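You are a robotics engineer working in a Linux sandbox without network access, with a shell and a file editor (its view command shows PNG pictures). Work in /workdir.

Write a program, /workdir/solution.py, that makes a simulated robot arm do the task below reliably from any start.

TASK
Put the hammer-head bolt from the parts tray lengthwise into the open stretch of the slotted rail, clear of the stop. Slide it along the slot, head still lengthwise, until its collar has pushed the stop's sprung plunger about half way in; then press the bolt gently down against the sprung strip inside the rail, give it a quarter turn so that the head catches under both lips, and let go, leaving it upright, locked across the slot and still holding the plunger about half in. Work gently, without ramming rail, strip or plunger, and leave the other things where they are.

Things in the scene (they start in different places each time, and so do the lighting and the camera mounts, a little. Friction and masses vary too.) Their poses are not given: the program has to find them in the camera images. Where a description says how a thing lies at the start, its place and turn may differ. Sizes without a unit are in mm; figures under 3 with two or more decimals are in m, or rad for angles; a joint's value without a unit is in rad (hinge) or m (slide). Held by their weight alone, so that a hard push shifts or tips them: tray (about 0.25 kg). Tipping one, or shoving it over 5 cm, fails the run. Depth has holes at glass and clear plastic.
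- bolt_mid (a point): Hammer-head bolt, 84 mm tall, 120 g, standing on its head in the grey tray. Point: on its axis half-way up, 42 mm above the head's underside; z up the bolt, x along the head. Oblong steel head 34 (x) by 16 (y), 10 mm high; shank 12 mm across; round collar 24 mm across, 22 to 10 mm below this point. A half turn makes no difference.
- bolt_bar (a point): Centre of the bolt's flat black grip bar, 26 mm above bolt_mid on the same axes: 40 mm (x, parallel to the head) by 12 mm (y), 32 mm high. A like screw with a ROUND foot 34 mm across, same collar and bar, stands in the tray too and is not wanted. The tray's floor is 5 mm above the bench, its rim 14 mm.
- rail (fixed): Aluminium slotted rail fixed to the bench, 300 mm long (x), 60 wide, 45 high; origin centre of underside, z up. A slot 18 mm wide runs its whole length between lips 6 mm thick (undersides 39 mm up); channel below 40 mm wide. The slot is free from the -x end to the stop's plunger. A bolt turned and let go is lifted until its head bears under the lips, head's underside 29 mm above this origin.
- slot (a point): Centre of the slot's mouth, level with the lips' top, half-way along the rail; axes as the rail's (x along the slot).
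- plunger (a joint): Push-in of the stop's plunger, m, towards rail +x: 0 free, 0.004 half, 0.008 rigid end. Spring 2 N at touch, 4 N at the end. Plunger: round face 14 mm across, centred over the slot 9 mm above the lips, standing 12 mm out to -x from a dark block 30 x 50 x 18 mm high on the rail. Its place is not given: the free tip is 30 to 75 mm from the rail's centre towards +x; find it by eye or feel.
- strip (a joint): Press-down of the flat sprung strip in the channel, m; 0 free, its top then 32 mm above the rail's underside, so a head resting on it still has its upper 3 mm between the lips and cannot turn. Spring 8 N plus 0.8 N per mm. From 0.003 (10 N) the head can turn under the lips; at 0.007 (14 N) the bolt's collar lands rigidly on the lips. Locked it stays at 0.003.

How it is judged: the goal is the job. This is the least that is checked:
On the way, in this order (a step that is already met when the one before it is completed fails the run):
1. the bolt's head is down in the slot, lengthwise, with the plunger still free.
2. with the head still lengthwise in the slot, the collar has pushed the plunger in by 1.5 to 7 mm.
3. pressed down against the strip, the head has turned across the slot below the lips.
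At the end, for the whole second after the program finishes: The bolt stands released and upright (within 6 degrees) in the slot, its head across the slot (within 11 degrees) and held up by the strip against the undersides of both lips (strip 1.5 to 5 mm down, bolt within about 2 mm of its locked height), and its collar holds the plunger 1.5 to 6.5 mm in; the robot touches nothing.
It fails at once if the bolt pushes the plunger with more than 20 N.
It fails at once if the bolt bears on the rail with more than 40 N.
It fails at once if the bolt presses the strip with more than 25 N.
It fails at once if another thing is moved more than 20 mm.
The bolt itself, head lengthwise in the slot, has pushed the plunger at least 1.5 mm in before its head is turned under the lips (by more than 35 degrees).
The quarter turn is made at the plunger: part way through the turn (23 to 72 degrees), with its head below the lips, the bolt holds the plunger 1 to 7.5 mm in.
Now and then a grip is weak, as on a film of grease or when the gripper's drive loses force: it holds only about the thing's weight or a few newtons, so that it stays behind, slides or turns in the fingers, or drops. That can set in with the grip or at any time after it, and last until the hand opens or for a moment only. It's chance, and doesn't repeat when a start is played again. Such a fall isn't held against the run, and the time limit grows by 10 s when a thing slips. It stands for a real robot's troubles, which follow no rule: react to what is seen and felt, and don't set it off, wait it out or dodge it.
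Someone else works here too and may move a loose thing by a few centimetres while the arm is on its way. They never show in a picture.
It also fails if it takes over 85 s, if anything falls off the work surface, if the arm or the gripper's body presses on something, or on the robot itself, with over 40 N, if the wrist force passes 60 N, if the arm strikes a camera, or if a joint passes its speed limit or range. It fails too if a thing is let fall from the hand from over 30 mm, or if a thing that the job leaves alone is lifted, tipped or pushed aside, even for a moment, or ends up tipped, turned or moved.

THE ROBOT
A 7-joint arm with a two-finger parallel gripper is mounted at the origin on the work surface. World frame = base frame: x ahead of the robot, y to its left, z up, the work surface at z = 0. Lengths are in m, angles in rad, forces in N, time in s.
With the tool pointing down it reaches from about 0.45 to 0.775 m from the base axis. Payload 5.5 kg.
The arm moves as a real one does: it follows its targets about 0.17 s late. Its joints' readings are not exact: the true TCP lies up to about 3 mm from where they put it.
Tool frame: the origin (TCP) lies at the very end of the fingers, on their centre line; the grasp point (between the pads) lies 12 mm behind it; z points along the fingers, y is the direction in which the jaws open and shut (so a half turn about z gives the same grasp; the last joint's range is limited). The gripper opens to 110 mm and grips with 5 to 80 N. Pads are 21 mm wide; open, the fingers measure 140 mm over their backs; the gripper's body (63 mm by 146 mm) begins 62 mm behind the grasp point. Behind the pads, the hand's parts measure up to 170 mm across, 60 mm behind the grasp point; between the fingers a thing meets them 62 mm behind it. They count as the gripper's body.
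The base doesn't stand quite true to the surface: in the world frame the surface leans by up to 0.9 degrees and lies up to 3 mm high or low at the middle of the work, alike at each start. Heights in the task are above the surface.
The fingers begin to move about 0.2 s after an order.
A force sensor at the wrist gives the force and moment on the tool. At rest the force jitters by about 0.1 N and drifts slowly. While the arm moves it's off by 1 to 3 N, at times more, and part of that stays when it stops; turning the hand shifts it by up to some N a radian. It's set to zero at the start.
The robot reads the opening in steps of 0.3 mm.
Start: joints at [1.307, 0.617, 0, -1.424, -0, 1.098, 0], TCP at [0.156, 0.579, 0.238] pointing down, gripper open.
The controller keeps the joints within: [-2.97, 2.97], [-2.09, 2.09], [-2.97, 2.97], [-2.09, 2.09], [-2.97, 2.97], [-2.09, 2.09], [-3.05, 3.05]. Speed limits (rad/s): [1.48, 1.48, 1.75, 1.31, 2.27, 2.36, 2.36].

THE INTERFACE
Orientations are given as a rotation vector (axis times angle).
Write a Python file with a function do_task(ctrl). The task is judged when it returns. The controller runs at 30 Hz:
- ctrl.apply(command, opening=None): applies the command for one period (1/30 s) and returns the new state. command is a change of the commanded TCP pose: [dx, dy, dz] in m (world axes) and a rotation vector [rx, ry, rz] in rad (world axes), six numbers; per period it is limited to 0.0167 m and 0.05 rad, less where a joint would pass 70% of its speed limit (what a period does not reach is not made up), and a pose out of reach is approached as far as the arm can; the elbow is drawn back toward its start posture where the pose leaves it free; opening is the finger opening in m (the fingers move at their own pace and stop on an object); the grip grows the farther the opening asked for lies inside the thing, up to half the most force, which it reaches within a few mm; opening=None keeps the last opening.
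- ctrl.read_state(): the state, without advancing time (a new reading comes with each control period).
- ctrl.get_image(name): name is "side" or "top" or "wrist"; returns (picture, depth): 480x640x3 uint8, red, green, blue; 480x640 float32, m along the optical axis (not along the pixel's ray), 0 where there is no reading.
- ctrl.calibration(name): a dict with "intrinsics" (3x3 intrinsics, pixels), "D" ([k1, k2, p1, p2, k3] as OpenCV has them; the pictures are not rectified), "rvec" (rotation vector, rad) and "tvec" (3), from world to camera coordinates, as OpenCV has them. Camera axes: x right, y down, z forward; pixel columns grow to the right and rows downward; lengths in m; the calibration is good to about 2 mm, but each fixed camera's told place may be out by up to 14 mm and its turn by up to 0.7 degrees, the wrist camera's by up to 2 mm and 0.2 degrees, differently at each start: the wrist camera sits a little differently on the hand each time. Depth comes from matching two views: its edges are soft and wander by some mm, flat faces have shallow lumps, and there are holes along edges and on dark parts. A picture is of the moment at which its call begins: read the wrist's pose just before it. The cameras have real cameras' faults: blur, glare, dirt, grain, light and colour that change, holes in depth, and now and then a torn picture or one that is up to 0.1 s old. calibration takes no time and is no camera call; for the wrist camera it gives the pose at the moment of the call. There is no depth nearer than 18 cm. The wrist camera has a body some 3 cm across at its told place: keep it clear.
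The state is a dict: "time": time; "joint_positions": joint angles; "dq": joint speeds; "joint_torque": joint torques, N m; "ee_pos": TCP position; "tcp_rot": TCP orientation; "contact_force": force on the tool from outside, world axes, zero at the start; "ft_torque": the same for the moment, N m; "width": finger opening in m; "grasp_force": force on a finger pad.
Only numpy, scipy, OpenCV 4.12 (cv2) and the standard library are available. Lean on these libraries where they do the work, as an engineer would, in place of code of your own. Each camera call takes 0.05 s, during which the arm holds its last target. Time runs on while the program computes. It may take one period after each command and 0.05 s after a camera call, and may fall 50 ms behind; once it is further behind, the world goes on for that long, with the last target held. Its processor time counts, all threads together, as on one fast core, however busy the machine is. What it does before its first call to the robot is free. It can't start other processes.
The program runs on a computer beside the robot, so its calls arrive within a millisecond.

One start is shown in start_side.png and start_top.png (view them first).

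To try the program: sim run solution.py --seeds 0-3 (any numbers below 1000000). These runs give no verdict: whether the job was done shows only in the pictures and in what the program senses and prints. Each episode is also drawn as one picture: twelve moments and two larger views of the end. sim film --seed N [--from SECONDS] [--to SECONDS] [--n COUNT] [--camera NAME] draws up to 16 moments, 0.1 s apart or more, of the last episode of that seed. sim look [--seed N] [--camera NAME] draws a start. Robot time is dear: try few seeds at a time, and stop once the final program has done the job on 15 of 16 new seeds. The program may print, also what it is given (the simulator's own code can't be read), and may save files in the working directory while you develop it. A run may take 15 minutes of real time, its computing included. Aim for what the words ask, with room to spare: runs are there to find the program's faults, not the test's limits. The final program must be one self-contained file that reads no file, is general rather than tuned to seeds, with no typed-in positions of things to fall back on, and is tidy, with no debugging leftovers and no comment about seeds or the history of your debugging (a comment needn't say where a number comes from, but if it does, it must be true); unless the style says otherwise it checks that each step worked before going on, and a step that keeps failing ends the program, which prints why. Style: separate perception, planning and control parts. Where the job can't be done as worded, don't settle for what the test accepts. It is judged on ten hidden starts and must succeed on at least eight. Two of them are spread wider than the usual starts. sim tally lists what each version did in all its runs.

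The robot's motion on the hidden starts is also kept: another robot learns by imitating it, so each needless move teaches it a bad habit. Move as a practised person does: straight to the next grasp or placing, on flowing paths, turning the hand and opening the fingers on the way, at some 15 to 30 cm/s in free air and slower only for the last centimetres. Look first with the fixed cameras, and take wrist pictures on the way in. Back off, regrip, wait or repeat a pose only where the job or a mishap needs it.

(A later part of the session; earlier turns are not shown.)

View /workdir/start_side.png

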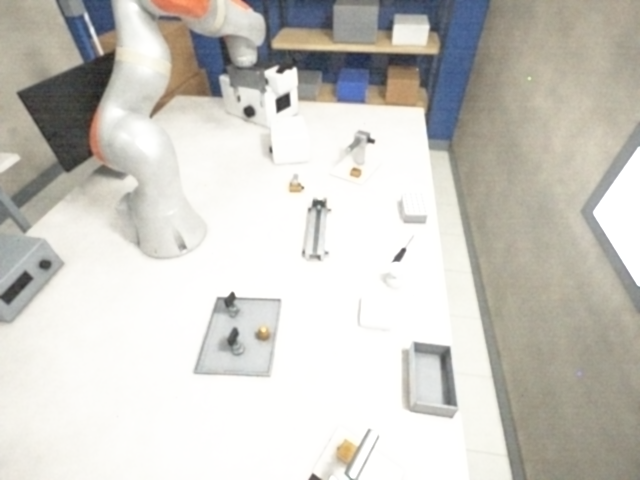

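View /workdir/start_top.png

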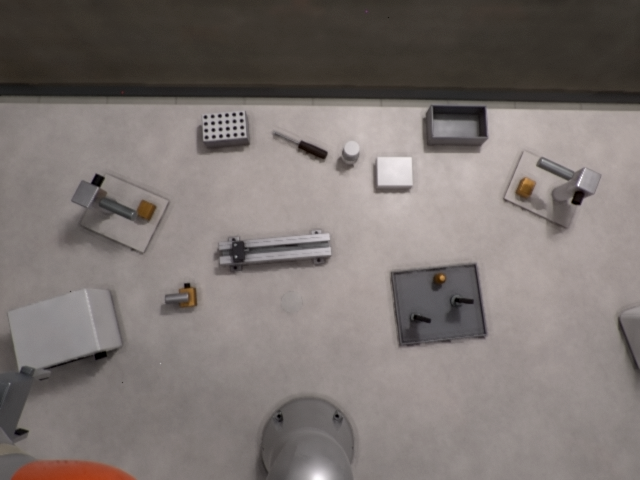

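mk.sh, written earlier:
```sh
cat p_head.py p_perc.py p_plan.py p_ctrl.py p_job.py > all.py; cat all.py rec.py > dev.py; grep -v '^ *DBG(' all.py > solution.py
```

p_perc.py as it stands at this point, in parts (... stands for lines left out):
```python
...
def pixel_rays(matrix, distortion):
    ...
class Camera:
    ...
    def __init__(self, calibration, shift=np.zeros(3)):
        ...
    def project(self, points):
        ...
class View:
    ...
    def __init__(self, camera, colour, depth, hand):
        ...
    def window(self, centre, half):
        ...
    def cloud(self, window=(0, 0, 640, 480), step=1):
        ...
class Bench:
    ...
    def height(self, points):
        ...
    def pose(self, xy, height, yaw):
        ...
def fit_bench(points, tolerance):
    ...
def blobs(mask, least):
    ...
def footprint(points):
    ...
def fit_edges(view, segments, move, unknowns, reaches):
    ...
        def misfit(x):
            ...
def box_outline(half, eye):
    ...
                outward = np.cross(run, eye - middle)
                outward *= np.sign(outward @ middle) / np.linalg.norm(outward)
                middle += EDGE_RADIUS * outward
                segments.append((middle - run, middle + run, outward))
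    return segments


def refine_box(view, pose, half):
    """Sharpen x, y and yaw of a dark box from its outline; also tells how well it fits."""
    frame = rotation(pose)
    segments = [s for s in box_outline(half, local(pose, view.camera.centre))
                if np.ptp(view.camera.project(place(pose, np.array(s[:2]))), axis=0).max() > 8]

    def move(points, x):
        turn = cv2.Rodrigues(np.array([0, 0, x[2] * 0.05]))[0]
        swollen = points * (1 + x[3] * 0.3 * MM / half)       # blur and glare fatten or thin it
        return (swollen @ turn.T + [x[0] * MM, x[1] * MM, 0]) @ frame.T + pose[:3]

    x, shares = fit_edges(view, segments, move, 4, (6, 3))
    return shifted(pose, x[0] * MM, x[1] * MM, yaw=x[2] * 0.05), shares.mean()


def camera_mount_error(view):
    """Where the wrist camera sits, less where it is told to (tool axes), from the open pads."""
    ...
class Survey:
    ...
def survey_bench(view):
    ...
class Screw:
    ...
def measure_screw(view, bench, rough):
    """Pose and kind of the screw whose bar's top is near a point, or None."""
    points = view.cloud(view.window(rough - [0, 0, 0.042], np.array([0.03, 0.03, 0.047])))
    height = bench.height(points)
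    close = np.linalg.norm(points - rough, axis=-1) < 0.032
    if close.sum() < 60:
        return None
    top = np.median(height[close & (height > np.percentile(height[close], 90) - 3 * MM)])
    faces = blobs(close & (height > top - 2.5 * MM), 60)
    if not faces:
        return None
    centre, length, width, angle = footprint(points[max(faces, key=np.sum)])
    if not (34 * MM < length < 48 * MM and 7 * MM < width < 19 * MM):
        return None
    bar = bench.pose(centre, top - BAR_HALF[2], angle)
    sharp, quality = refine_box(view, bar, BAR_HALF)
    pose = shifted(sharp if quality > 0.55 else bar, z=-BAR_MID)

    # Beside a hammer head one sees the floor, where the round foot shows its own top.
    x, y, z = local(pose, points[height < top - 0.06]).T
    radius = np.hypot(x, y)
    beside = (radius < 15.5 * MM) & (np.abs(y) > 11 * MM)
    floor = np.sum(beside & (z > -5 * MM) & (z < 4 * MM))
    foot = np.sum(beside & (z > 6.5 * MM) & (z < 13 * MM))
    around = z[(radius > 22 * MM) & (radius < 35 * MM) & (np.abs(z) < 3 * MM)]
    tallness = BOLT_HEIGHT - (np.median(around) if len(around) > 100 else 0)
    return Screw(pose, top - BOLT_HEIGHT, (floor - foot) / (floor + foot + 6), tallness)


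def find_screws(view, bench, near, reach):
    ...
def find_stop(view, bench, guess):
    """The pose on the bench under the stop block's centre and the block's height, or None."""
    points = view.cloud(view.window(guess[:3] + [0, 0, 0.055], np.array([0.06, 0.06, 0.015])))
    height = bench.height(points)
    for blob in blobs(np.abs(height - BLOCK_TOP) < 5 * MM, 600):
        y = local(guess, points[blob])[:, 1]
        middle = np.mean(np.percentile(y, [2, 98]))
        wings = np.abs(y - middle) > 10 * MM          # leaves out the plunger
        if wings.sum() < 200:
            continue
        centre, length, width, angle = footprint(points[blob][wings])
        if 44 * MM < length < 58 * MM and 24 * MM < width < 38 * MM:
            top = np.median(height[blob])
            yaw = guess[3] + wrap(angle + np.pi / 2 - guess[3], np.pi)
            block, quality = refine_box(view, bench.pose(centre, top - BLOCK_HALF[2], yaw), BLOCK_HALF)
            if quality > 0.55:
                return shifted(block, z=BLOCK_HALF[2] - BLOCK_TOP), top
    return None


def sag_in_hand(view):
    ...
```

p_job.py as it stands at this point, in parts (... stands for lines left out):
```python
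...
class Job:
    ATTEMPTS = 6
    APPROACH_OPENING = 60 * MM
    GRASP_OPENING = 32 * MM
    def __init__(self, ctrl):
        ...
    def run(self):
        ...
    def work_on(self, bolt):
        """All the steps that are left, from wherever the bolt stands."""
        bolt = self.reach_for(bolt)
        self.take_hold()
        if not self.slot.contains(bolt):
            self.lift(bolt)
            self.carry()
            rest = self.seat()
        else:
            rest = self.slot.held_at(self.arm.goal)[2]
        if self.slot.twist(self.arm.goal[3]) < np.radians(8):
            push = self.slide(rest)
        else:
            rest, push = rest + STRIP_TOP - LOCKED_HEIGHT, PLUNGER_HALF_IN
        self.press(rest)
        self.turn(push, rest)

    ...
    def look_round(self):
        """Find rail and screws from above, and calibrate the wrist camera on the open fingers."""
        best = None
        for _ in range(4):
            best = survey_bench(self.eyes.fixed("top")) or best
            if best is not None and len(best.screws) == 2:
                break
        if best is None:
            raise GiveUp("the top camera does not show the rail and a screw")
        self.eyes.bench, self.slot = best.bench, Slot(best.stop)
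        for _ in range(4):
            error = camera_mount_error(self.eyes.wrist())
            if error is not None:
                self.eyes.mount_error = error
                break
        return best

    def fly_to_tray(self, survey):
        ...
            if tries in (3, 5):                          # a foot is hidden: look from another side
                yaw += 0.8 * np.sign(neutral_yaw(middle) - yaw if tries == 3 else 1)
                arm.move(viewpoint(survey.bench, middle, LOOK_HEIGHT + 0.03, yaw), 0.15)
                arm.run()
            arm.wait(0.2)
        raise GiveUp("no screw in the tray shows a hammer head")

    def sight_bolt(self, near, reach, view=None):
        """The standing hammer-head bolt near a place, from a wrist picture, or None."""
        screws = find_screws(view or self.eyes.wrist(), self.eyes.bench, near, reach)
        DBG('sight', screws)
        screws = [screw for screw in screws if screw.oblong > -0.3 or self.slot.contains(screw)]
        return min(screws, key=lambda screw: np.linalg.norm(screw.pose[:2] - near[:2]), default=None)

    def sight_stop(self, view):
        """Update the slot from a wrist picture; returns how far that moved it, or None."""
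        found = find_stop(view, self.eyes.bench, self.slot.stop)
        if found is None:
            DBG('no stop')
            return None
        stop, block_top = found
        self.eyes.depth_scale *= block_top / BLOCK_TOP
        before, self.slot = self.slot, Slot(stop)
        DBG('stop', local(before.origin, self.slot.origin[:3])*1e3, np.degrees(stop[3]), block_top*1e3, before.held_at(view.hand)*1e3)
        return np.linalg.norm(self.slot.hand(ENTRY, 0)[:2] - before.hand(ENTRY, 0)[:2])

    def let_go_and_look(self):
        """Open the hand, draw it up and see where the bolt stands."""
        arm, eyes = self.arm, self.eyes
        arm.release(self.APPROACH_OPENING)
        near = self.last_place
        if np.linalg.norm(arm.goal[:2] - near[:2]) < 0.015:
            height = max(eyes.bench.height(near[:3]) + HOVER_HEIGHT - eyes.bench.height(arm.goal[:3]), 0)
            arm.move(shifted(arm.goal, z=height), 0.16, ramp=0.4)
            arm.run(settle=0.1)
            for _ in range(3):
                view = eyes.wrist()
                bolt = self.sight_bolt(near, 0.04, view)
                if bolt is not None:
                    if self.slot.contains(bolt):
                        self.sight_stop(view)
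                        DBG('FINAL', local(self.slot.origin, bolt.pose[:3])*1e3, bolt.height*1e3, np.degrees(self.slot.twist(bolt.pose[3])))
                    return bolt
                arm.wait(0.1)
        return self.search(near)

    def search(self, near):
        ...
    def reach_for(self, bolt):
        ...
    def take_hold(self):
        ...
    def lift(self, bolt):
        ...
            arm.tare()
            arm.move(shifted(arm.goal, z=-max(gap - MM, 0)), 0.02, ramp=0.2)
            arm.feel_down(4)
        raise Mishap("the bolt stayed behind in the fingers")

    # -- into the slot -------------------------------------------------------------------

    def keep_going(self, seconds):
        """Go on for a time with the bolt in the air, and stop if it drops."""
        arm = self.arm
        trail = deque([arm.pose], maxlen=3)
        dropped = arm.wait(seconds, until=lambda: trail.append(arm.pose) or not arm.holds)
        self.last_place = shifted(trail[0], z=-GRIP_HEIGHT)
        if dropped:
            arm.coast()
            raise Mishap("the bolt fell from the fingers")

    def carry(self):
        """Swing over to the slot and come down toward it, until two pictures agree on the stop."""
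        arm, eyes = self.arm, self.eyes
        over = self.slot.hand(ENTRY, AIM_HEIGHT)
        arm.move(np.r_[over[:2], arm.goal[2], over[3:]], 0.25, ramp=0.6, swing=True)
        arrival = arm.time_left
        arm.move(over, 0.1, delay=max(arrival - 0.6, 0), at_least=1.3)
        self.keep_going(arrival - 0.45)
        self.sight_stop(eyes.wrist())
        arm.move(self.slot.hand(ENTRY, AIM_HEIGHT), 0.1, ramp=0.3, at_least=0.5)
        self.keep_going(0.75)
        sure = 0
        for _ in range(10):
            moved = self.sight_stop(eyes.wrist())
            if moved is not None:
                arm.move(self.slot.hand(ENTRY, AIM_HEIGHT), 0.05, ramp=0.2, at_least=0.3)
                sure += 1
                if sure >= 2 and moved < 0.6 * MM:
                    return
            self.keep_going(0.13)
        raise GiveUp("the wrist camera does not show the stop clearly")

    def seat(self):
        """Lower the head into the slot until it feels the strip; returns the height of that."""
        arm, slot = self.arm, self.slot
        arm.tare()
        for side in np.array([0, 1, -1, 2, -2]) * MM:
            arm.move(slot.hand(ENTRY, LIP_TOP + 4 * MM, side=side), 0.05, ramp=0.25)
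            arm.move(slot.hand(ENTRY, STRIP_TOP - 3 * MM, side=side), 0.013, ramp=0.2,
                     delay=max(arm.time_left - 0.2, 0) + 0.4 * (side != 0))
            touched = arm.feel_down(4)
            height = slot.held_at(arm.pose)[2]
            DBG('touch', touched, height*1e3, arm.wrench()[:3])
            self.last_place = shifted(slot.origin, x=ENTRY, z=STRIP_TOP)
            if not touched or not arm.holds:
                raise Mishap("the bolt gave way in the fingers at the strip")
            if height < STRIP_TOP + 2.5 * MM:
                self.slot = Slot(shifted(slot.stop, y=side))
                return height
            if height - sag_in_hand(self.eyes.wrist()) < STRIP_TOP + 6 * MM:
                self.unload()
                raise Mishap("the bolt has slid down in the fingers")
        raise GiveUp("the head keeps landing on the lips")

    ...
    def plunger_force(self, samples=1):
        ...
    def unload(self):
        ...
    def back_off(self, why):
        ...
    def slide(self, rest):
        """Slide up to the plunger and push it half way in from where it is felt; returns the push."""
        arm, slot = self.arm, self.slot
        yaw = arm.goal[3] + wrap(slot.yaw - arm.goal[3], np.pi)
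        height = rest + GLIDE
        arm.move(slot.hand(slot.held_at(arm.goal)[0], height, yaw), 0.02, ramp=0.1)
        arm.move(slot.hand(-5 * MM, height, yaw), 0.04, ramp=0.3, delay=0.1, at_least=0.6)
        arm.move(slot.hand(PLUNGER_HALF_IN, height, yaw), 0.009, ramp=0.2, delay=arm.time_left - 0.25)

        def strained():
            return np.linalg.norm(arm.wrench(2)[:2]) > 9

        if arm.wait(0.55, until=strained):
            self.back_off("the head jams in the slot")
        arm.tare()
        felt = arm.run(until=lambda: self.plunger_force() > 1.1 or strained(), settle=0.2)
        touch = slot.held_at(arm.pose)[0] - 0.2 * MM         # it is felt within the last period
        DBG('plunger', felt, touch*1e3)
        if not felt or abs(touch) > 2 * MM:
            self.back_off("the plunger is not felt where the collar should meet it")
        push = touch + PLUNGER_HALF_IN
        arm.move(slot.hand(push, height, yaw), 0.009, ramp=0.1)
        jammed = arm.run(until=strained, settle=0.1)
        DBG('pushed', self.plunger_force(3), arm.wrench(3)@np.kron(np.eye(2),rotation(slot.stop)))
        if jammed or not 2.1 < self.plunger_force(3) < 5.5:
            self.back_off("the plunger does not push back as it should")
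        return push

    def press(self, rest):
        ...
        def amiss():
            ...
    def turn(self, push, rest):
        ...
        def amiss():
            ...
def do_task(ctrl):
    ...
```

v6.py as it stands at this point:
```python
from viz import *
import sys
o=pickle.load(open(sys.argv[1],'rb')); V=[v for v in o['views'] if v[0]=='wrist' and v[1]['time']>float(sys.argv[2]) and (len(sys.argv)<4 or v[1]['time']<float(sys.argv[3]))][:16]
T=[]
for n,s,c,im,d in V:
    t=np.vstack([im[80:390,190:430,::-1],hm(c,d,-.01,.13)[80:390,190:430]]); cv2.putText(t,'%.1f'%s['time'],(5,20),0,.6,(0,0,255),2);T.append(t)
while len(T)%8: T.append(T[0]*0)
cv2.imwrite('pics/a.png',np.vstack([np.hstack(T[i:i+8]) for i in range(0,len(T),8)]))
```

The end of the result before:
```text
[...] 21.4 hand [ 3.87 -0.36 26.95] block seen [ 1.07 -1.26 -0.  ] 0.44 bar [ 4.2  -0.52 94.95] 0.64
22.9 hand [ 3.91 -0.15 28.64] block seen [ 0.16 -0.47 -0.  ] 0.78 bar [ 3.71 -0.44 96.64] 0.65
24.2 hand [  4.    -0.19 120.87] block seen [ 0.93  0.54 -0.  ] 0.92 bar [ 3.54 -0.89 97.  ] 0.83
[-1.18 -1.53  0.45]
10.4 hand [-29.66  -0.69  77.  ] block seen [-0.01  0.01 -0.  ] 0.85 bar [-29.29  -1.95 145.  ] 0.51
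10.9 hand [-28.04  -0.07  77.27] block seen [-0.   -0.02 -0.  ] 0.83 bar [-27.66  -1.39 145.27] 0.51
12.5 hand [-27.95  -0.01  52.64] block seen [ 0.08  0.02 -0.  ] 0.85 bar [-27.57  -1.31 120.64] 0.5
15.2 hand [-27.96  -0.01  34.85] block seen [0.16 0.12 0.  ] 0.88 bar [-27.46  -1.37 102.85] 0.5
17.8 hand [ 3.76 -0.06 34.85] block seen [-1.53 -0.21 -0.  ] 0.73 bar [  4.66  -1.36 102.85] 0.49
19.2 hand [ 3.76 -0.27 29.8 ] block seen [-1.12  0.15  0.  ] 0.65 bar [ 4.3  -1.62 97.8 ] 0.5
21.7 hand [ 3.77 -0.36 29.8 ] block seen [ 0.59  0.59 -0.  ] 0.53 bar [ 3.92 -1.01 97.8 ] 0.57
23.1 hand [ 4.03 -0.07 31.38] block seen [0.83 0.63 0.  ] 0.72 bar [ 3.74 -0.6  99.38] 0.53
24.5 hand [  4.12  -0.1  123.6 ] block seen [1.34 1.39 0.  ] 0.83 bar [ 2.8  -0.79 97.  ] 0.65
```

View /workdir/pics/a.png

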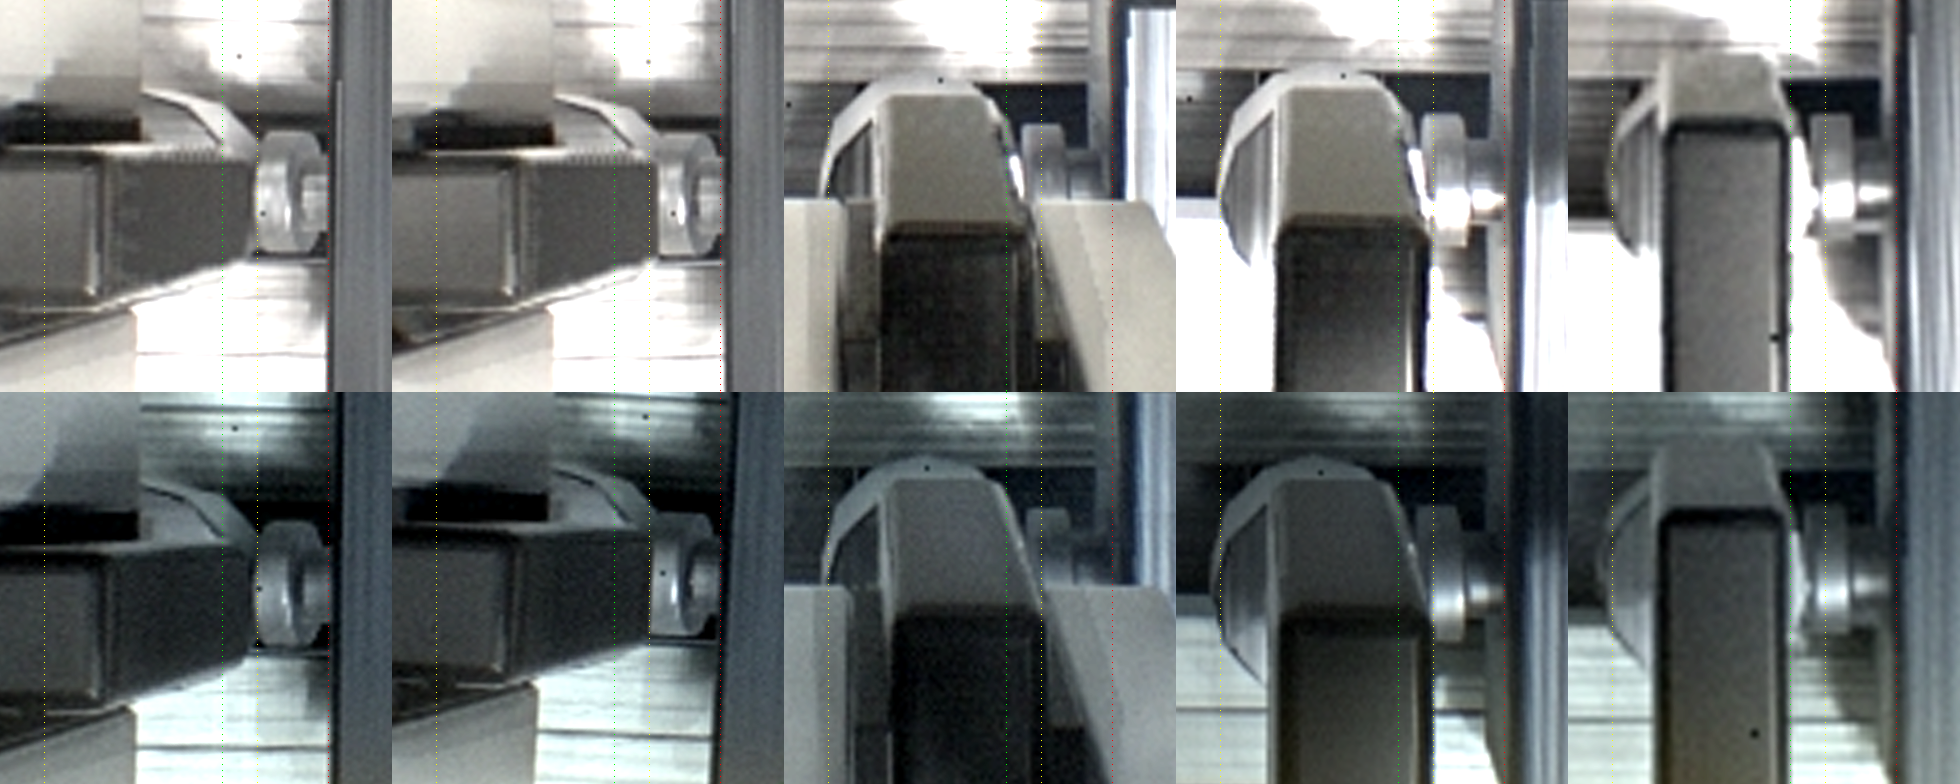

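```bash
cd /workdir; cat > exp.py <<'E'
def do_task(ctrl):
    j=Job(ctrl); j.ATTEMPTS=1
    try: j.run()
    except GiveUp as e: print(e)
    arm,eyes=j.arm,j.eyes; ref=j.slot; print('mount',eyes.mount_error*1e3)
    def m():
        v=eyes.wrist(); r=find_stop(v,eyes.bench,ref.stop); s=find_screws(v,eyes.bench,j.last_place,.04)
        print('%.1f yaw %.0f h %.0f'%(arm.state['time'],np.degrees(v.hand[3]-ref.stop[3])%360,v.hand[2]*1e3),'stop',r and local(ref.stop,r[0][:3])*1e3,'bolt',[local(ref.origin,x.pose[:3])*1e3 for x in s])
    for i in range(4): arm.wait(.6); m()
    for dz in(0,.05):
        for y in ((1,0,-1,-2) if dz==0 else (-2,-1,0,1)):
            g=ref.hand(.02,.125+dz,ref.yaw-np.pi/2+y*np.pi/2)
            if y==-2: g[3]+=.4
            arm.move(g,.1,ramp=.3); arm.run(settle=.45); m()
E
cat all.py exp.py rec.py > dev2.py; sim run dev2.py --seeds 6-7; for i in $(seq 100 123); do sim look --seed $i --camera wrist >/dev/null; done; cat > t5.py <<'E'
from all import *
import pickle,glob
np.set_printoptions(precision=2,suppress=True,linewidth=200)
def hp(s): return np.r_[s['ee_pos'],Rotation.from_matrix(Rotation.from_rotvec(s['tcp_rot']).as_matrix()@FLIP).as_euler('zyx')]
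o=pickle.load(open('data/start_0_1064.pkl','rb')); cal,_,d=o['wrist']; E=[]
for i in range(100,124):
    e=camera_mount_error(View(Camera(cal),cv2.imread('pics/look_%d.png'%i)[...,::-1],d,hp(o['state']))); print(e if e is None else (e*1e3,np.linalg.norm(e)*1e3)); 
    if e is not None:E.append(e*1e3)
print(np.mean(E,0),np.std(E,0))
E
python3 t5.py
```

```text
seed 6: ran (38.39 s, 0.06 s of it while the program computed)
  peaks (forces smoothed over 0.04 s; joint_speed as a share of its limit): {'wrist_N': 10.68, 'joint_speed': 0.51}
  printed:
    3.83 tray [(([ 344. , -177.2,    3.4,   16.5]), -0.93, 84.1), (([ 403.5, -293.3,    4.8,   87.4]), 0.51, 84.0)]
    4.38 sight [(([ 403.3, -293.2,    4.9,   87.8]), 0.63, 84.1)]
    5.19 sight [(([ 403.4, -293.4,    5.2,   86.9]), 0.69, 84.1)]
    7.11 lift -0.02 8.46
    9.39 no stop
    10.18 stop [2.81 2.59 3.29] 86.66 63.36 [-28.53   0.02  87.59]
    10.36 stop [ 0.07 -0.08  1.21] 86.73 63.06 [-30.34  -1.57  75.83]
    12.51 touch True 30.58 [-0.94 -0.38  6.95]
    14.04 plunger True -0.29
    14.54 pushed 2.85 [-2.23 -0.09  0.81 -0.01  0.61 -0.  ]
    15.54 pressed False [-2.94  1.66 11.8   0.47  0.66  0.01]
    17.74 turned False 89.78 [-5.17 -1.99  9.92 -0.03  0.64 -0.09]
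    19.14 sight [(([678.2,  55. ,  29.4, 176.7]), 0.55, 83.5)]
    19.14 stop [0.95 0.69 0.47] 86.76 63.01 [  3.74  -0.08 121.87]
    19.14 FINAL [ 2.18 -1.66 28.62] 28.63 89.98
    19.1 s: the plunger is 2.2 mm in; taking the bolt again
    the bolt is not locked after 1 attempts: the plunger is 2.2 mm in
    mount [-0.42  0.43  1.59]
    19.8 yaw 90 h 179 stop [-0.02 -0.31 -0.04] bolt [array([ 2.28, -1.73, 28.61])]
    20.4 yaw 90 h 179 stop [ 0.03 -0.26  0.01] bolt [array([ 2.27, -1.8 , 28.58])]
    21.1 yaw 90 h 179 stop [ 0.03 -0.27 -0.01] bolt [array([ 2.29, -1.77, 28.56])]
    21.7 yaw 90 h 179 stop [ 0.04 -0.24 -0.07] bolt [array([ 2.17, -1.68, 28.61])]
    23.8 yaw 180 h 182 stop None bolt [array([ 2.27, -1.94, 28.68])]
    25.9 yaw 90 h 182 stop [-0.42 -0.41  0.03] bolt [array([ 2.43, -1.79, 28.81])]
    28.0 yaw 0 h 182 stop [-1.29 -1.8   0.04] bolt [array([ 2.59, -2.38, 28.58])]
    29.8 yaw 293 h 182 stop [-0.39 -2.96 -0.04] bolt [array([ 2.05, -2.61, 28.83])]
    31.1 yaw 293 h 232 stop [-0.59 -3.24  0.04] bolt [array([ 1.93, -2.22, 28.98])]
    32.9 yaw 360 h 232 stop [ 0.95 -2.23  0.08] bolt [array([ 3.53, -2.31, 28.66])]
    35.0 yaw 90 h 232 stop [-0.3  -0.37  0.07] bolt [array([ 2.62,  0.31, 28.8 ])]
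    37.0 yaw 180 h 232 stop None bolt [array([ 2.22, -2.03, 28.56])]
    /workdir/data/run_21028_12550.pkl
seed 7: ran (38.9 s, 0.07 s of it while the program computed)
  peaks (forces smoothed over 0.04 s; joint_speed as a share of its limit): {'wrist_N': 11.14, 'joint_speed': 0.55}
  printed:
    4.23 tray [(([ 497.1, -232.7,    4.7,    3.5]), 0.79, 83.8), (([ 516.8, -339. ,    6.1,   78.2]), -0.89, 83.9)]
    4.95 sight [(([ 498.2, -232.5,    4.3,    2. ]), 0.78, 84.1)]
    5.77 sight [(([ 498.6, -232.7,    4.8,    2.5]), 0.71, 84.1)]
    7.68 lift -0.12 8.47
    9.87 no stop
    10.65 stop [ 0.96 -2.44 -2.88] 82.63 63.48 [-28.25  -0.2   83.98]
    10.83 stop [0.02 0.06 1.57] 82.54 62.86 [-29.51   2.64  79.06]
    13.02 touch True 30.27 [-0.69  0.27  7.8 ]
    14.55 plunger True -0.28
    15.05 pushed 2.95 [-2.63 -0.37  0.27 -0.05  0.63  0.  ]
    16.05 pressed False [-3.07  2.09 11.77  0.45  0.83  0.01]
    18.25 turned False 89.78 [-5.39  0.14 10.18  0.16  0.82  0.04]
    19.65 sight [(([590.5, 173.9,  27.8, 171.7]), 0.39, 83.6)]
    19.65 stop [-1.5  -2.2  -0.24] 82.7 63.09 [  3.77  -0.08 121.83]
    19.65 FINAL [ 4.29  1.58 28.87] 28.96 88.99
    mount [-0.4  -0.73  0.73]
    20.3 yaw 90 h 178 stop [2.12 1.98 0.44] bolt [array([ 4.32,  1.56, 29.15])]
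    20.9 yaw 90 h 178 stop [2.21 1.95 0.4 ] bolt [array([ 4.31,  1.54, 29.11])]
    21.6 yaw 90 h 178 stop [2.26 1.94 0.36] bolt [array([ 4.32,  1.53, 29.07])]
    22.2 yaw 90 h 178 stop [2.13 1.98 0.38] bolt [array([ 4.33,  1.54, 29.07])]
    24.3 yaw 180 h 180 stop None bolt [array([ 4.53,  0.84, 29.06])]
    26.4 yaw 90 h 180 stop [1.77 1.98 0.42] bolt [array([ 4.59,  1.3 , 29.2 ])]
    28.5 yaw 0 h 180 stop [1.94 1.8  0.49] bolt [array([ 4.95,  1.17, 29.11])]
    30.3 yaw 293 h 180 stop None bolt [array([ 4.44,  0.93, 29.15])]
    31.6 yaw 293 h 230 stop [1.98 0.35 0.73] bolt [array([ 4.57,  1.04, 29.34])]
    33.4 yaw 360 h 230 stop [2.85 1.61 0.56] bolt [array([ 5.45,  1.16, 29.29])]
    35.5 yaw 90 h 230 stop [1.76 1.71 0.53] bolt [array([ 4.56,  1.34, 29.33])]
    37.5 yaw 180 h 230 stop None bolt [array([ 4.22,  0.8 , 28.96])]
    /workdir/data/run_21028_12551.pkl
seed 6 drawn, picture: /workdir/pics/film_17_6.png
seed 7 drawn, picture: /workdir/pics/film_17_7.png
2 run
[ WARN:0@0.301] global loadsave.cpp:275 findDecoder imread_('pics/look_100.png'): can't open/read file: check file path/integrity
Traceback (most recent call last):
  File "/workdir/t5.py", line 7, in <module>
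    e=camera_mount_error(View(Camera(cal),cv2.imread('pics/look_%d.png'%i)[...,::-1],d,hp(o['state']))); print(e if e is None else (e*1e3,np.linalg.norm(e)*1e3));
                                          ~~~~~~~~~~~~~~~~~~~~~~~~~~~~~~~~^^^^^^^^^^
TypeError: 'NoneType' object is not subscriptable
```

```bash
cd /workdir; sed -i "s#'pics/look_%d.png'%i#sorted(glob.glob('pics/look_*'),key=lambda f:int(f[10:-4]))[i-124]#" t5.py; python3 t5.py
python3 - <<'E'
def sub(f,*pairs):
    s=open(f).read()
    for a,b in zip(pairs[::2],pairs[1::2]):
        assert a in s,a
        s=s.replace(a,b)
    open(f,'w').write(s)
open('sub.py','w').write('''def sub(f,*pairs):
    s=open(f).read()
    for a,b in zip(pairs[::2],pairs[1::2]):
        assert a in s,a
        s=s.replace(a,b)
    open(f,'w').write(s)
''')
sub('p_perc.py','def refine_box(view, pose, half):','def refine_box(view, pose, half, top_only=False):',
'''axis=0).max() > 8]
''','''axis=0).max() > 8
                and (not top_only or min(s[0][2], s[1][2]) > 0)]
''',
'''            block, quality = refine_box(view, bench.pose(centre, top - BLOCK_HALF[2], yaw), BLOCK_HALF)
''','''            block = bench.pose(centre, top - BLOCK_HALF[2], yaw)
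            block, quality = refine_box(view, block, BLOCK_HALF, top_only=True)    # its sides mirror the lips
''',
"tallness = BOLT_HEIGHT - (np.median(around) if len(around) > 100 else 0)","tallness = BOLT_HEIGHT - (np.median(around) - 0.4 * MM if len(around) > 100 else 0)   # the narrow top reads low")
sub('p_plan.py',"GLIDE = ","PUSH = PLUNGER_HALF_IN + 0.7 * MM    # the arm yields and the bolt settles back a little\nGLIDE = ")
sub('p_job.py','''                view = eyes.wrist()
                bolt = self.sight_bolt(near, 0.04, view)
                if bolt is not None:
                    if self.slot.contains(bolt):
                        self.sight_stop(view)
                        DBG(''','''                bolt = self.sight_bolt(near, 0.04)
                if bolt is not None:
                    DBG(''',
"def sight_bolt(self, near, reach, view=None)","def sight_bolt(self, near, reach)","view or self.eyes.wrist()","self.eyes.wrist()",
"def sight_stop(self, view):","def sight_stop(self):","        found = find_stop(view,","        view = self.eyes.wrist()\n        found = find_stop(view,","self.sight_stop(eyes.wrist())","self.sight_stop()",
"LOCKED_HEIGHT, PLUNGER_HALF_IN","LOCKED_HEIGHT, PUSH","push = touch + PLUNGER_HALF_IN","push = touch + PUSH","slot.hand(PLUNGER_HALF_IN, height, yaw)","slot.hand(PUSH - 2 * MM, height, yaw)",
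"STRIP_TOP - 3 * MM, side=side","STRIP_TOP - 4 * MM, side=side",
"def keep_going(self, seconds):","def keep_going(self, seconds, until=lambda: False):",
'''        dropped = arm.wait(seconds, until=lambda: trail.append(arm.pose) or not arm.holds)
''','''        arm.wait(seconds, until=lambda: trail.append(arm.pose) or not arm.holds or until())
''',"        if dropped:","        if not arm.holds:",
'''        self.keep_going(arrival - 0.45)
        self.sight_stop()
        arm.move(self.slot.hand(ENTRY, AIM_HEIGHT), 0.1, ramp=0.3, at_least=0.5)
        self.keep_going(0.75)
''','''        self.keep_going(arrival - 0.6)
        self.keep_going(0.7, until=lambda: eyes.sees(self.slot.stop[:3] + [0, 0, BLOCK_TOP]))
        self.sight_stop()
        arm.move(self.slot.hand(ENTRY, AIM_HEIGHT), 0.1, ramp=0.25, at_least=0.4)
        self.keep_going(0.7)
''')
E
sh mk.sh; sim run dev.py --seeds 8-11
```

```text
(array([-1.56, -0.42,  0.32]), np.float64(1.6445814272198482))
(array([-1.15, -0.06,  0.86]), np.float64(1.433415301753837))
(array([ 0.41, -0.52, -1.61]), np.float64(1.7379997728555825))
(array([-1.13,  0.66,  0.05]), np.float64(1.3095825842989608))
(array([-1.26, -0.76,  0.69]), np.float64(1.6216151045665324))
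(array([0.02, 1.56, 0.63]), np.float64(1.6770754093243152))
(array([-0.12, -0.01,  0.87]), np.float64(0.8747147078446048))
(array([-0.34,  0.31, -0.52]), np.float64(0.6884479951508778))
(array([-1.61, -0.48, -0.85]), np.float64(1.8841374757763825))
(array([0.23, 1.59, 0.45]), np.float64(1.667095363568901))
(array([-1.39, -0.23,  1.24]), np.float64(1.8764328854617098))
(array([-0.93,  0.15,  0.43]), np.float64(1.0336313103912274))
(array([-0.06,  0.91,  0.61]), np.float64(1.1007260681202418))
(array([ 1.39, -0.03,  0.13]), np.float64(1.3966137186421577))
(array([-0.95, -0.2 , -0.87]), np.float64(1.305220597918086))
(array([ 0.53, -0.35, -1.85]), np.float64(1.960655147299479))
(array([ 1.45, -1.28, -0.13]), np.float64(1.9380117337120153))
(array([ 0.44, -0.17, -1.65]), np.float64(1.7200898514340142))
(array([ 0.08, -0.86, -0.5 ]), np.float64(0.9999728817451197))
(array([-2.18,  0.26,  1.19]), np.float64(2.49748136830957))
(array([ 0.09, -1.22,  0.07]), np.float64(1.2230545055922406))
(array([0.85, 1.  , 0.84]), np.float64(1.5556251869311475))
(array([-0.79,  0.04, -0.93]), np.float64(1.220594040529311))
(array([-0.6 , -0.46,  1.03]), np.float64(1.277226404305052))
[-0.36 -0.02  0.02] [0.94 0.73 0.9 ]
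seed 8: ran (20.1 s)
  peaks (forces smoothed over 0.04 s; joint_speed as a share of its limit): {'wrist_N': 11.41, 'joint_speed': 0.37}
  printed:
    3.93 tray [(([ 549.4, -109.2,    6. ,   54.7]), 0.56, 83.6), (([ 495.6, -218.7,    7.1,   14.3]), -0.9, 83.4)]
    4.55 sight [(([ 549.9, -107.6,    4.6,   54.3]), 0.7, 84.1)]
    5.40 sight [(([ 550.6, -110.4,    5. ,   55.5]), 0.88, 84.2)]
    7.32 lift -0.01 8.46
    9.17 stop [4.79 5.35 3.97] 98.67 62.99 [-82.93  -9.9  115.7 ]
    9.92 stop [ 0.63 -1.3   0.24] 98.53 63.06 [-28.3   -0.12  84.02]
    10.10 stop [ 0.03 -0.01  0.25] 98.51 63.06 [-28.64   1.16  75.35]
    12.18 touch True 31.49 [-1.07  0.07  8.21]
    13.75 plunger True 0.02
    14.18 pushed 3.07 [-2.29 -0.24  0.59 -0.04  0.66  0.  ]
    15.18 pressed False [-3.49  2.08 11.7   0.53  0.82  0.01]
    17.38 turned False 89.78 [0.94 1.88 9.87 0.14 0.89 0.1 ]
    18.75 sight [(([526.6, 208.2,  27.6,   7.8]), 0.62, 83.9)]
    18.75 FINAL [ 3.42 -0.54 29.06] 28.65 89.28
    Done: the bolt is locked across the slot and holds the plunger about half in.
    /workdir/data/run_21166_17384.pkl
seed 9: ran (21.5 s)
  peaks (forces smoothed over 0.04 s; joint_speed as a share of its limit): {'wrist_N': 11.39, 'joint_speed': 0.39}
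  printed:
    4.60 tray [(([ 499.9, -331.7,    6.9,   46. ]), -0.92, 84.0), (([ 521.9, -430. ,    7.8,   77.9]), 0.63, 84.0)]
    4.95 sight [(([ 521.9, -430.1,    7.8,   78. ]), 0.52, 84.0)]
    5.80 sight [(([ 521.7, -430. ,    7.7,   77.7]), 0.85, 84.1)]
    7.72 lift -0.19 8.45
    10.57 stop [-2.41 14.91 -3.3 ] 97.91 62.94 [-80.8    3.73 109.59]
    11.32 stop [ 0.11 -0.51 -0.1 ] 98.21 63.08 [-28.15  -0.2   81.21]
    11.50 stop [-0.03  0.    0.28] 98.25 63.03 [-28.2    0.62  74.02]
    13.58 touch True 31.51 [-1.76  0.46  7.79]
    15.15 plunger True 0.03
    15.58 pushed 3.0 [-2.62  0.01  0.31  0.01  0.65  0.  ]
    16.58 pressed False [-3.12  2.44 11.59  0.58  0.7   0.  ]
    18.78 turned False 89.78 [-4.55  1.61  9.62  0.01  0.73 -0.02]
    20.15 sight [(([658.6, 101.7,  28.8,   7.3]), 0.47, 84.1)]
    20.15 FINAL [ 3.56 -0.88 28.99] 28.73 89.08
    Done: the bolt is locked across the slot and holds the plunger about half in.
    /workdir/data/run_21165_17386.pkl
seed 10: ran (21.38 s, 0.05 s of it while the program computed)
  peaks (forces smoothed over 0.04 s; joint_speed as a share of its limit): {'wrist_N': 11.57, 'joint_speed': 0.38}
  printed:
    4.38 tray [(([ 462.8, -330.4,    5.7,  117.2]), 0.84, 84.2), (([ 414.7, -389.6,    6.4,   54.1]), -0.94, 84.2)]
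    4.87 sight [(([ 462.9, -329.6,    6.4,  117.6]), 0.37, 84.3)]
    5.72 sight [(([ 463.5, -329.2,    6.5,  117.1]), 0.79, 84.2)]
    7.63 lift 0.01 8.47
    10.25 stop [-6.97  1.74  3.8 ] 80.25 63.03 [-79.74 -14.23 116.91]
    11.00 stop [ 0.62 -0.59  0.23] 80.34 63.02 [-28.15  -0.1   83.16]
    11.18 stop [-0.07  0.07  0.06] 80.44 63.02 [-28.63   0.6   74.61]
    13.27 touch True 31.51 [-1.19 -0.23  8.19]
    14.93 plunger True 0.88
    15.47 pushed 3.12 [-2.55 -0.22  0.28 -0.07  0.67 -0.  ]
    16.47 pressed False [-3.94  1.48 11.51  0.39  0.91  0.01]
    18.67 turned False 89.78 [-1.66 -0.82  9.56  0.01  0.71  0.01]
    20.03 sight [(([602.8, 146.8,  28.3, 164.5]), 0.63, 84.0)]
    20.03 FINAL [ 3.99 -1.99 29.06] 28.88 84.01
    Done: the bolt is locked across the slot and holds the plunger about half in.
    /workdir/data/run_21167_17389.pkl
seed 11: ran (20.33 s)
  peaks (forces smoothed over 0.04 s; joint_speed as a share of its limit): {'wrist_N': 11.13, 'joint_speed': 0.38}
  printed:
    3.90 tray [(([ 497. , -344.5,    6.9,   25. ]), -0.93, 84.2), (([ 451.2, -288.5,    5.9,  149.5]), 0.9, 84.0)]
    4.28 sight [(([ 451.5, -287.5,    6.1,  150.3]), 0.79, 84.0)]
    5.13 sight [(([ 451.7, -287.9,    6.2,  149.7]), 0.79, 84.0)]
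    7.05 lift 0.21 8.46
    9.27 stop [  0.72 -12.53  -1.76] 76.25 63.08 [-91.23 -10.57 109.9 ]
    10.02 stop [ 0.84 -2.12  0.47] 76.85 63.02 [-28.26  -0.01  83.36]
    10.20 stop [0.03 0.05 0.03] 76.84 62.95 [-28.73   2.27  75.23]
    12.28 touch True 31.45 [-0.68  0.6   6.91]
    13.92 plunger True 0.64
    14.42 pushed 3.07 [-2.44  0.09  0.54 -0.05  0.66 -0.01]
    15.42 pressed False [-3.47  2.06 11.89  0.49  0.88 -0.  ]
    17.62 turned False 89.78 [-2.28  0.86 10.06  0.16  0.95  0.01]
    18.98 sight [(([604.5,  97.1,  28.7, 166. ]), 0.63, 84.0)]
    18.98 FINAL [ 3.66 -0.14 28.84] 28.75 89.13
    Done: the bolt is locked across the slot and holds the plunger about half in.
    /workdir/data/run_21166_17387.pkl
seed 8 drawn, picture: /workdir/pics/film_21_8.png
seed 9 drawn, picture: /workdir/pics/film_21_9.png
seed 10 drawn, picture: /workdir/pics/film_21_10.png
seed 11 drawn, picture: /workdir/pics/film_21_11.png
4 run
```

```bash
cd /workdir; cat > t6.py <<'E'
import all as A
from all import *
import pickle,glob,sys
np.set_printoptions(precision=2,suppress=True,linewidth=200)
def hp(s): return np.r_[s['ee_pos'],Rotation.from_matrix(Rotation.from_rotvec(s['tcp_rot']).as_matrix()@FLIP).as_euler('zyx')]
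tiles=[];orig=A.refine_box
def rb(view,pose,half,**k):
    out,q=orig(view,pose,half,**k); u,v=view.camera.project(pose[:3])[0].astype(int); K=3;H=55;W=26
    M=np.array([[K,0,K*(W-u)],[0,K,K*(H-v)]],float); t=cv2.warpAffine(im[...,::-1].copy(),M,(2*W*K,2*H*K),flags=cv2.INTER_CUBIC); t=cv2.normalize(t,None,0,300,cv2.NORM_MINMAX)
    for p,c in((out,(0,0,255)),):
        for s in box_outline(half,local(p,view.camera.centre)):
            for x in view.camera.project(place(p,np.linspace(s[0],s[1],6))): cv2.circle(t,tuple(np.round(M@[*x,1]).astype(int)),1,c,-1)
    cv2.putText(t,'%.2f'%q,(5,20),0,.6,(0,160,0),2);tiles.append(t); 
    print(f[-15:],'depth',local(view.hand,pose[:3])[:2]*1e3,'%.1f'%np.degrees(wrap(pose[3]-view.hand[3],np.pi)),'colour',local(view.hand,out[:3])[:2]*1e3,'%.1f'%np.degrees(wrap(out[3]-view.hand[3],np.pi)),round(q,2)); return out,q
A.refine_box=rb
F=sorted(glob.glob('data/run_*'))[2:14]
for which in(0,1):
  for f in F:
    V=[v for v in pickle.load(open(f,'rb'))['views'] if v[0]=='wrist']
    n,s,c,im,d=V[0]; e=camera_mount_error(View(Camera(c),im,d,hp(s)))
    n,s,c,im,d=[v for v in V if v[1]['time']<7 and v[1]['width']>.05][-1] if which==0 else [v for v in V if v[1]['time']>17][0]
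    v=View(Camera(c,Rotation.from_rotvec(s['tcp_rot']).apply(e)),im,d,hp(s)); b=fit_bench(v.cloud(step=12),1.5*MM)
    find_screws(v,b,v.hand,.03)
while len(tiles)%12: tiles.append(tiles[0]*0)
cv2.imwrite('pics/a.png',np.vstack([np.hstack(tiles[i:i+12]) for i in range(0,len(tiles),12)]))
E
python3 t6.py
```

View /workdir/pics/a.png

```text
_20885_8195.pkl depth [-0.71 -0.62] 1.1 colour [-0.43  0.01] -0.9 1.0
_20890_8198.pkl depth [-1.7  -1.65] 1.6 colour [-1.2  -1.07] 0.0 1.0
_20891_8200.pkl depth [-0.29 -0.95] -0.2 colour [ 0.14 -0.34] -1.3 0.99
_20892_8197.pkl depth [-0.2   0.01] 0.2 colour [-0.45  0.36] -0.3 1.0
21028_12550.pkl depth [-0.75 -0.17] 0.2 colour [0.15 0.03] -0.8 0.99
21028_12551.pkl depth [-0.61 -0.19] 1.9 colour [-0.41  0.1 ] 0.6 1.0
21165_17386.pkl depth [-0.86 -0.66] 0.9 colour [-0.05 -0.18] -0.3 1.0
21166_17384.pkl depth [0.92 1.94] 1.1 colour [1.51 2.07] 1.3 1.0
21166_17387.pkl depth [-0.68 -0.55] -0.2 colour [-0.36  0.05] -0.7 0.96
21167_17389.pkl depth [0.3  0.45] 0.9 colour [-0.25  0.7 ] -0.5 0.99
_20885_8195.pkl depth [-1.11 -0.03] 1.6 colour [-0.93  0.83] -1.0 0.96
_20890_8198.pkl depth [-1.39  0.41] -0.1 colour [-1.06  1.14] -1.1 0.96
_20891_8200.pkl depth [-1.08  0.22] 0.8 colour [-0.73  0.85] -0.9 0.86
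_20892_8197.pkl depth [-1.41 -0.12] 1.0 colour [-0.34  0.85] 0.2 0.81
21028_12550.pkl depth [-0.73  0.42] -0.1 colour [-0.3   0.87] -0.0 0.68
21028_12551.pkl depth [-0.77  0.56] -0.2 colour [-0.68  1.11] -1.0 0.96
21165_17386.pkl depth [-0.9   0.14] 1.9 colour [-0.67  1.02] -0.9 0.86
21166_17384.pkl depth [-1.21  0.69] -1.0 colour [-0.89  1.27] -0.5 0.9
21166_17387.pkl depth [-0.4   0.78] -0.1 colour [-0.14  1.56] -0.8 0.68
21167_17389.pkl depth [0.05 0.27] 1.5 colour [-1.58  1.76] -6.1 0.69
```

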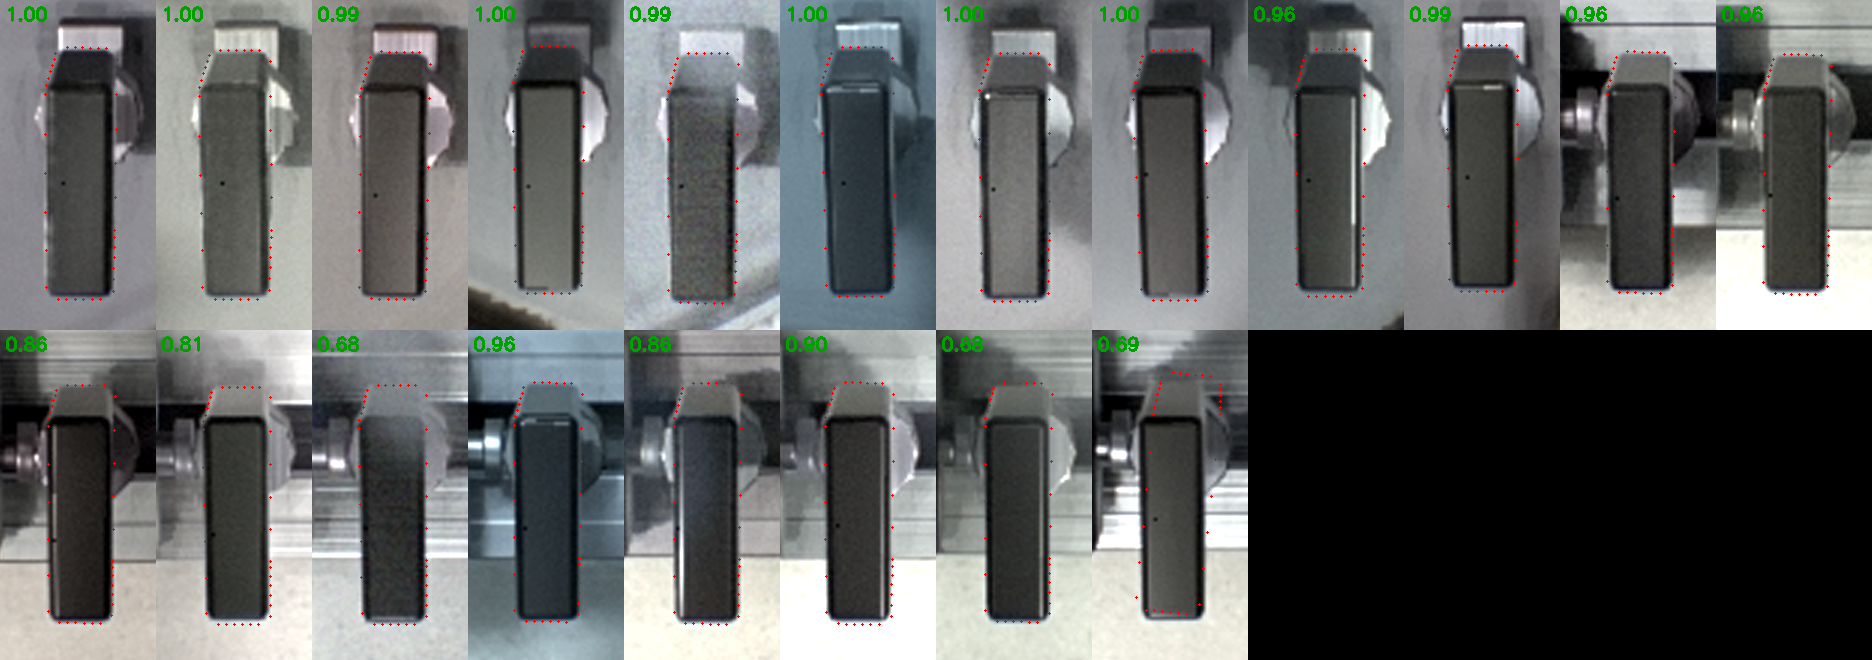

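```bash
cd /workdir; python3 - <<'E'
from sub import sub
sub('p_perc.py','''    pose = shifted(sharp if quality > 0.55 else bar, z=-BAR_MID)''','''    agrees = quality > 0.75 and np.linalg.norm(sharp[:2] - centre) < 2.5 * MM and abs(sharp[3] - angle) < 0.06
    pose = shifted(sharp if agrees else bar, z=-BAR_MID)''',"move, 4, (6, 3))","move, 4, (5, 3))")
E
sh mk.sh; cat > exp.py <<'E'
_f={}
def FAULT(s,opening):
    if not s.log: return opening
    st=s.log[-1][0]
    if 'g' not in _f and st['grasp_force']>30: _f['g']=st['time']; _f['d']=[1.3,1.7,2.2,2.7][int(st['ee_pos'][0]*1e5)%4]; print('drop after',_f['d'])
    if 'g' in _f and 0<st['time']-_f['g']-_f['d']<.25: return .014
    return opening
def _search(self,near):
    arm=self.arm; print('near',near[:3]); arm.move(viewpoint(self.eyes.bench,near,.24,arm.goal[3]),.2); arm.run(settle=.5); self.eyes.wrist(); self.eyes.fixed('top'); raise GiveUp('x')
Job.search=_search
E
cat all.py exp.py rec.py > dev2.py; sim run dev2.py --seeds 12-17 | grep -v -e sight -e tray -e drawn
```

```text
seed 12: ran (13.02 s, 0.05 s of it while the program computed)
  peaks (forces smoothed over 0.04 s; joint_speed as a share of its limit): {'wrist_N': 3.37, 'joint_speed': 0.48}
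  printed:
    drop after 1.7
    8.07 lift 0.01 8.46
    near [ 0.52 -0.19  0.11]
    Stopped: x.
    /workdir/data/run_21235_22003.pkl
seed 13: ran (12.47 s)
  peaks (forces smoothed over 0.04 s; joint_speed as a share of its limit): {'wrist_N': 3.31, 'joint_speed': 0.33}
  printed:
    drop after 2.2
    6.98 lift 0.1 8.45
    near [ 0.62 -0.05  0.11]
    Stopped: x.
    /workdir/data/run_21236_22005.pkl
seed 14: ran (11.82 s, 0.05 s of it while the program computed)
  peaks (forces smoothed over 0.04 s; joint_speed as a share of its limit): {'wrist_N': 3.19, 'joint_speed': 0.35}
  printed:
    drop after 1.7
    6.87 lift -0.11 8.46
    near [ 0.52 -0.18  0.11]
    Stopped: x.
    /workdir/data/run_21233_22007.pkl
seed 15: ran (15.03 s)
  peaks (forces smoothed over 0.04 s; joint_speed as a share of its limit): {'wrist_N': 2.42, 'joint_speed': 0.47}
  printed:
    drop after 2.7
    7.82 lift 0.04 8.46
    10.17 stop [-6.52 -1.69 -7.82] 77.51 62.96 [-74.49  -5.62 104.19]
    near [0.65 0.09 0.11]
    Stopped: x.
    /workdir/data/run_21239_22009.pkl
seed 16: ran (12.53 s, 0.05 s of it while the program computed)
  peaks (forces smoothed over 0.04 s; joint_speed as a share of its limit): {'wrist_N': 2.72, 'joint_speed': 0.34}
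  printed:
    drop after 2.2
    7.07 lift 0.1 8.46
    9.22 stop [ 7.92 -8.95  3.1 ] 85.78 62.97 [-81.55  17.61 113.48]
    near [ 0.59 -0.06  0.11]
    Stopped: x.
    /workdir/data/run_21255_23573.pkl
seed 17: ran (12.3 s)
  peaks (forces smoothed over 0.04 s; joint_speed as a share of its limit): {'wrist_N': 3.07, 'joint_speed': 0.38}
  printed:
    drop after 1.3
    7.72 lift -0.11 8.47
    near [ 0.43 -0.23  0.11]
    Stopped: x.
    /workdir/data/run_21254_23756.pkl
6 run
```

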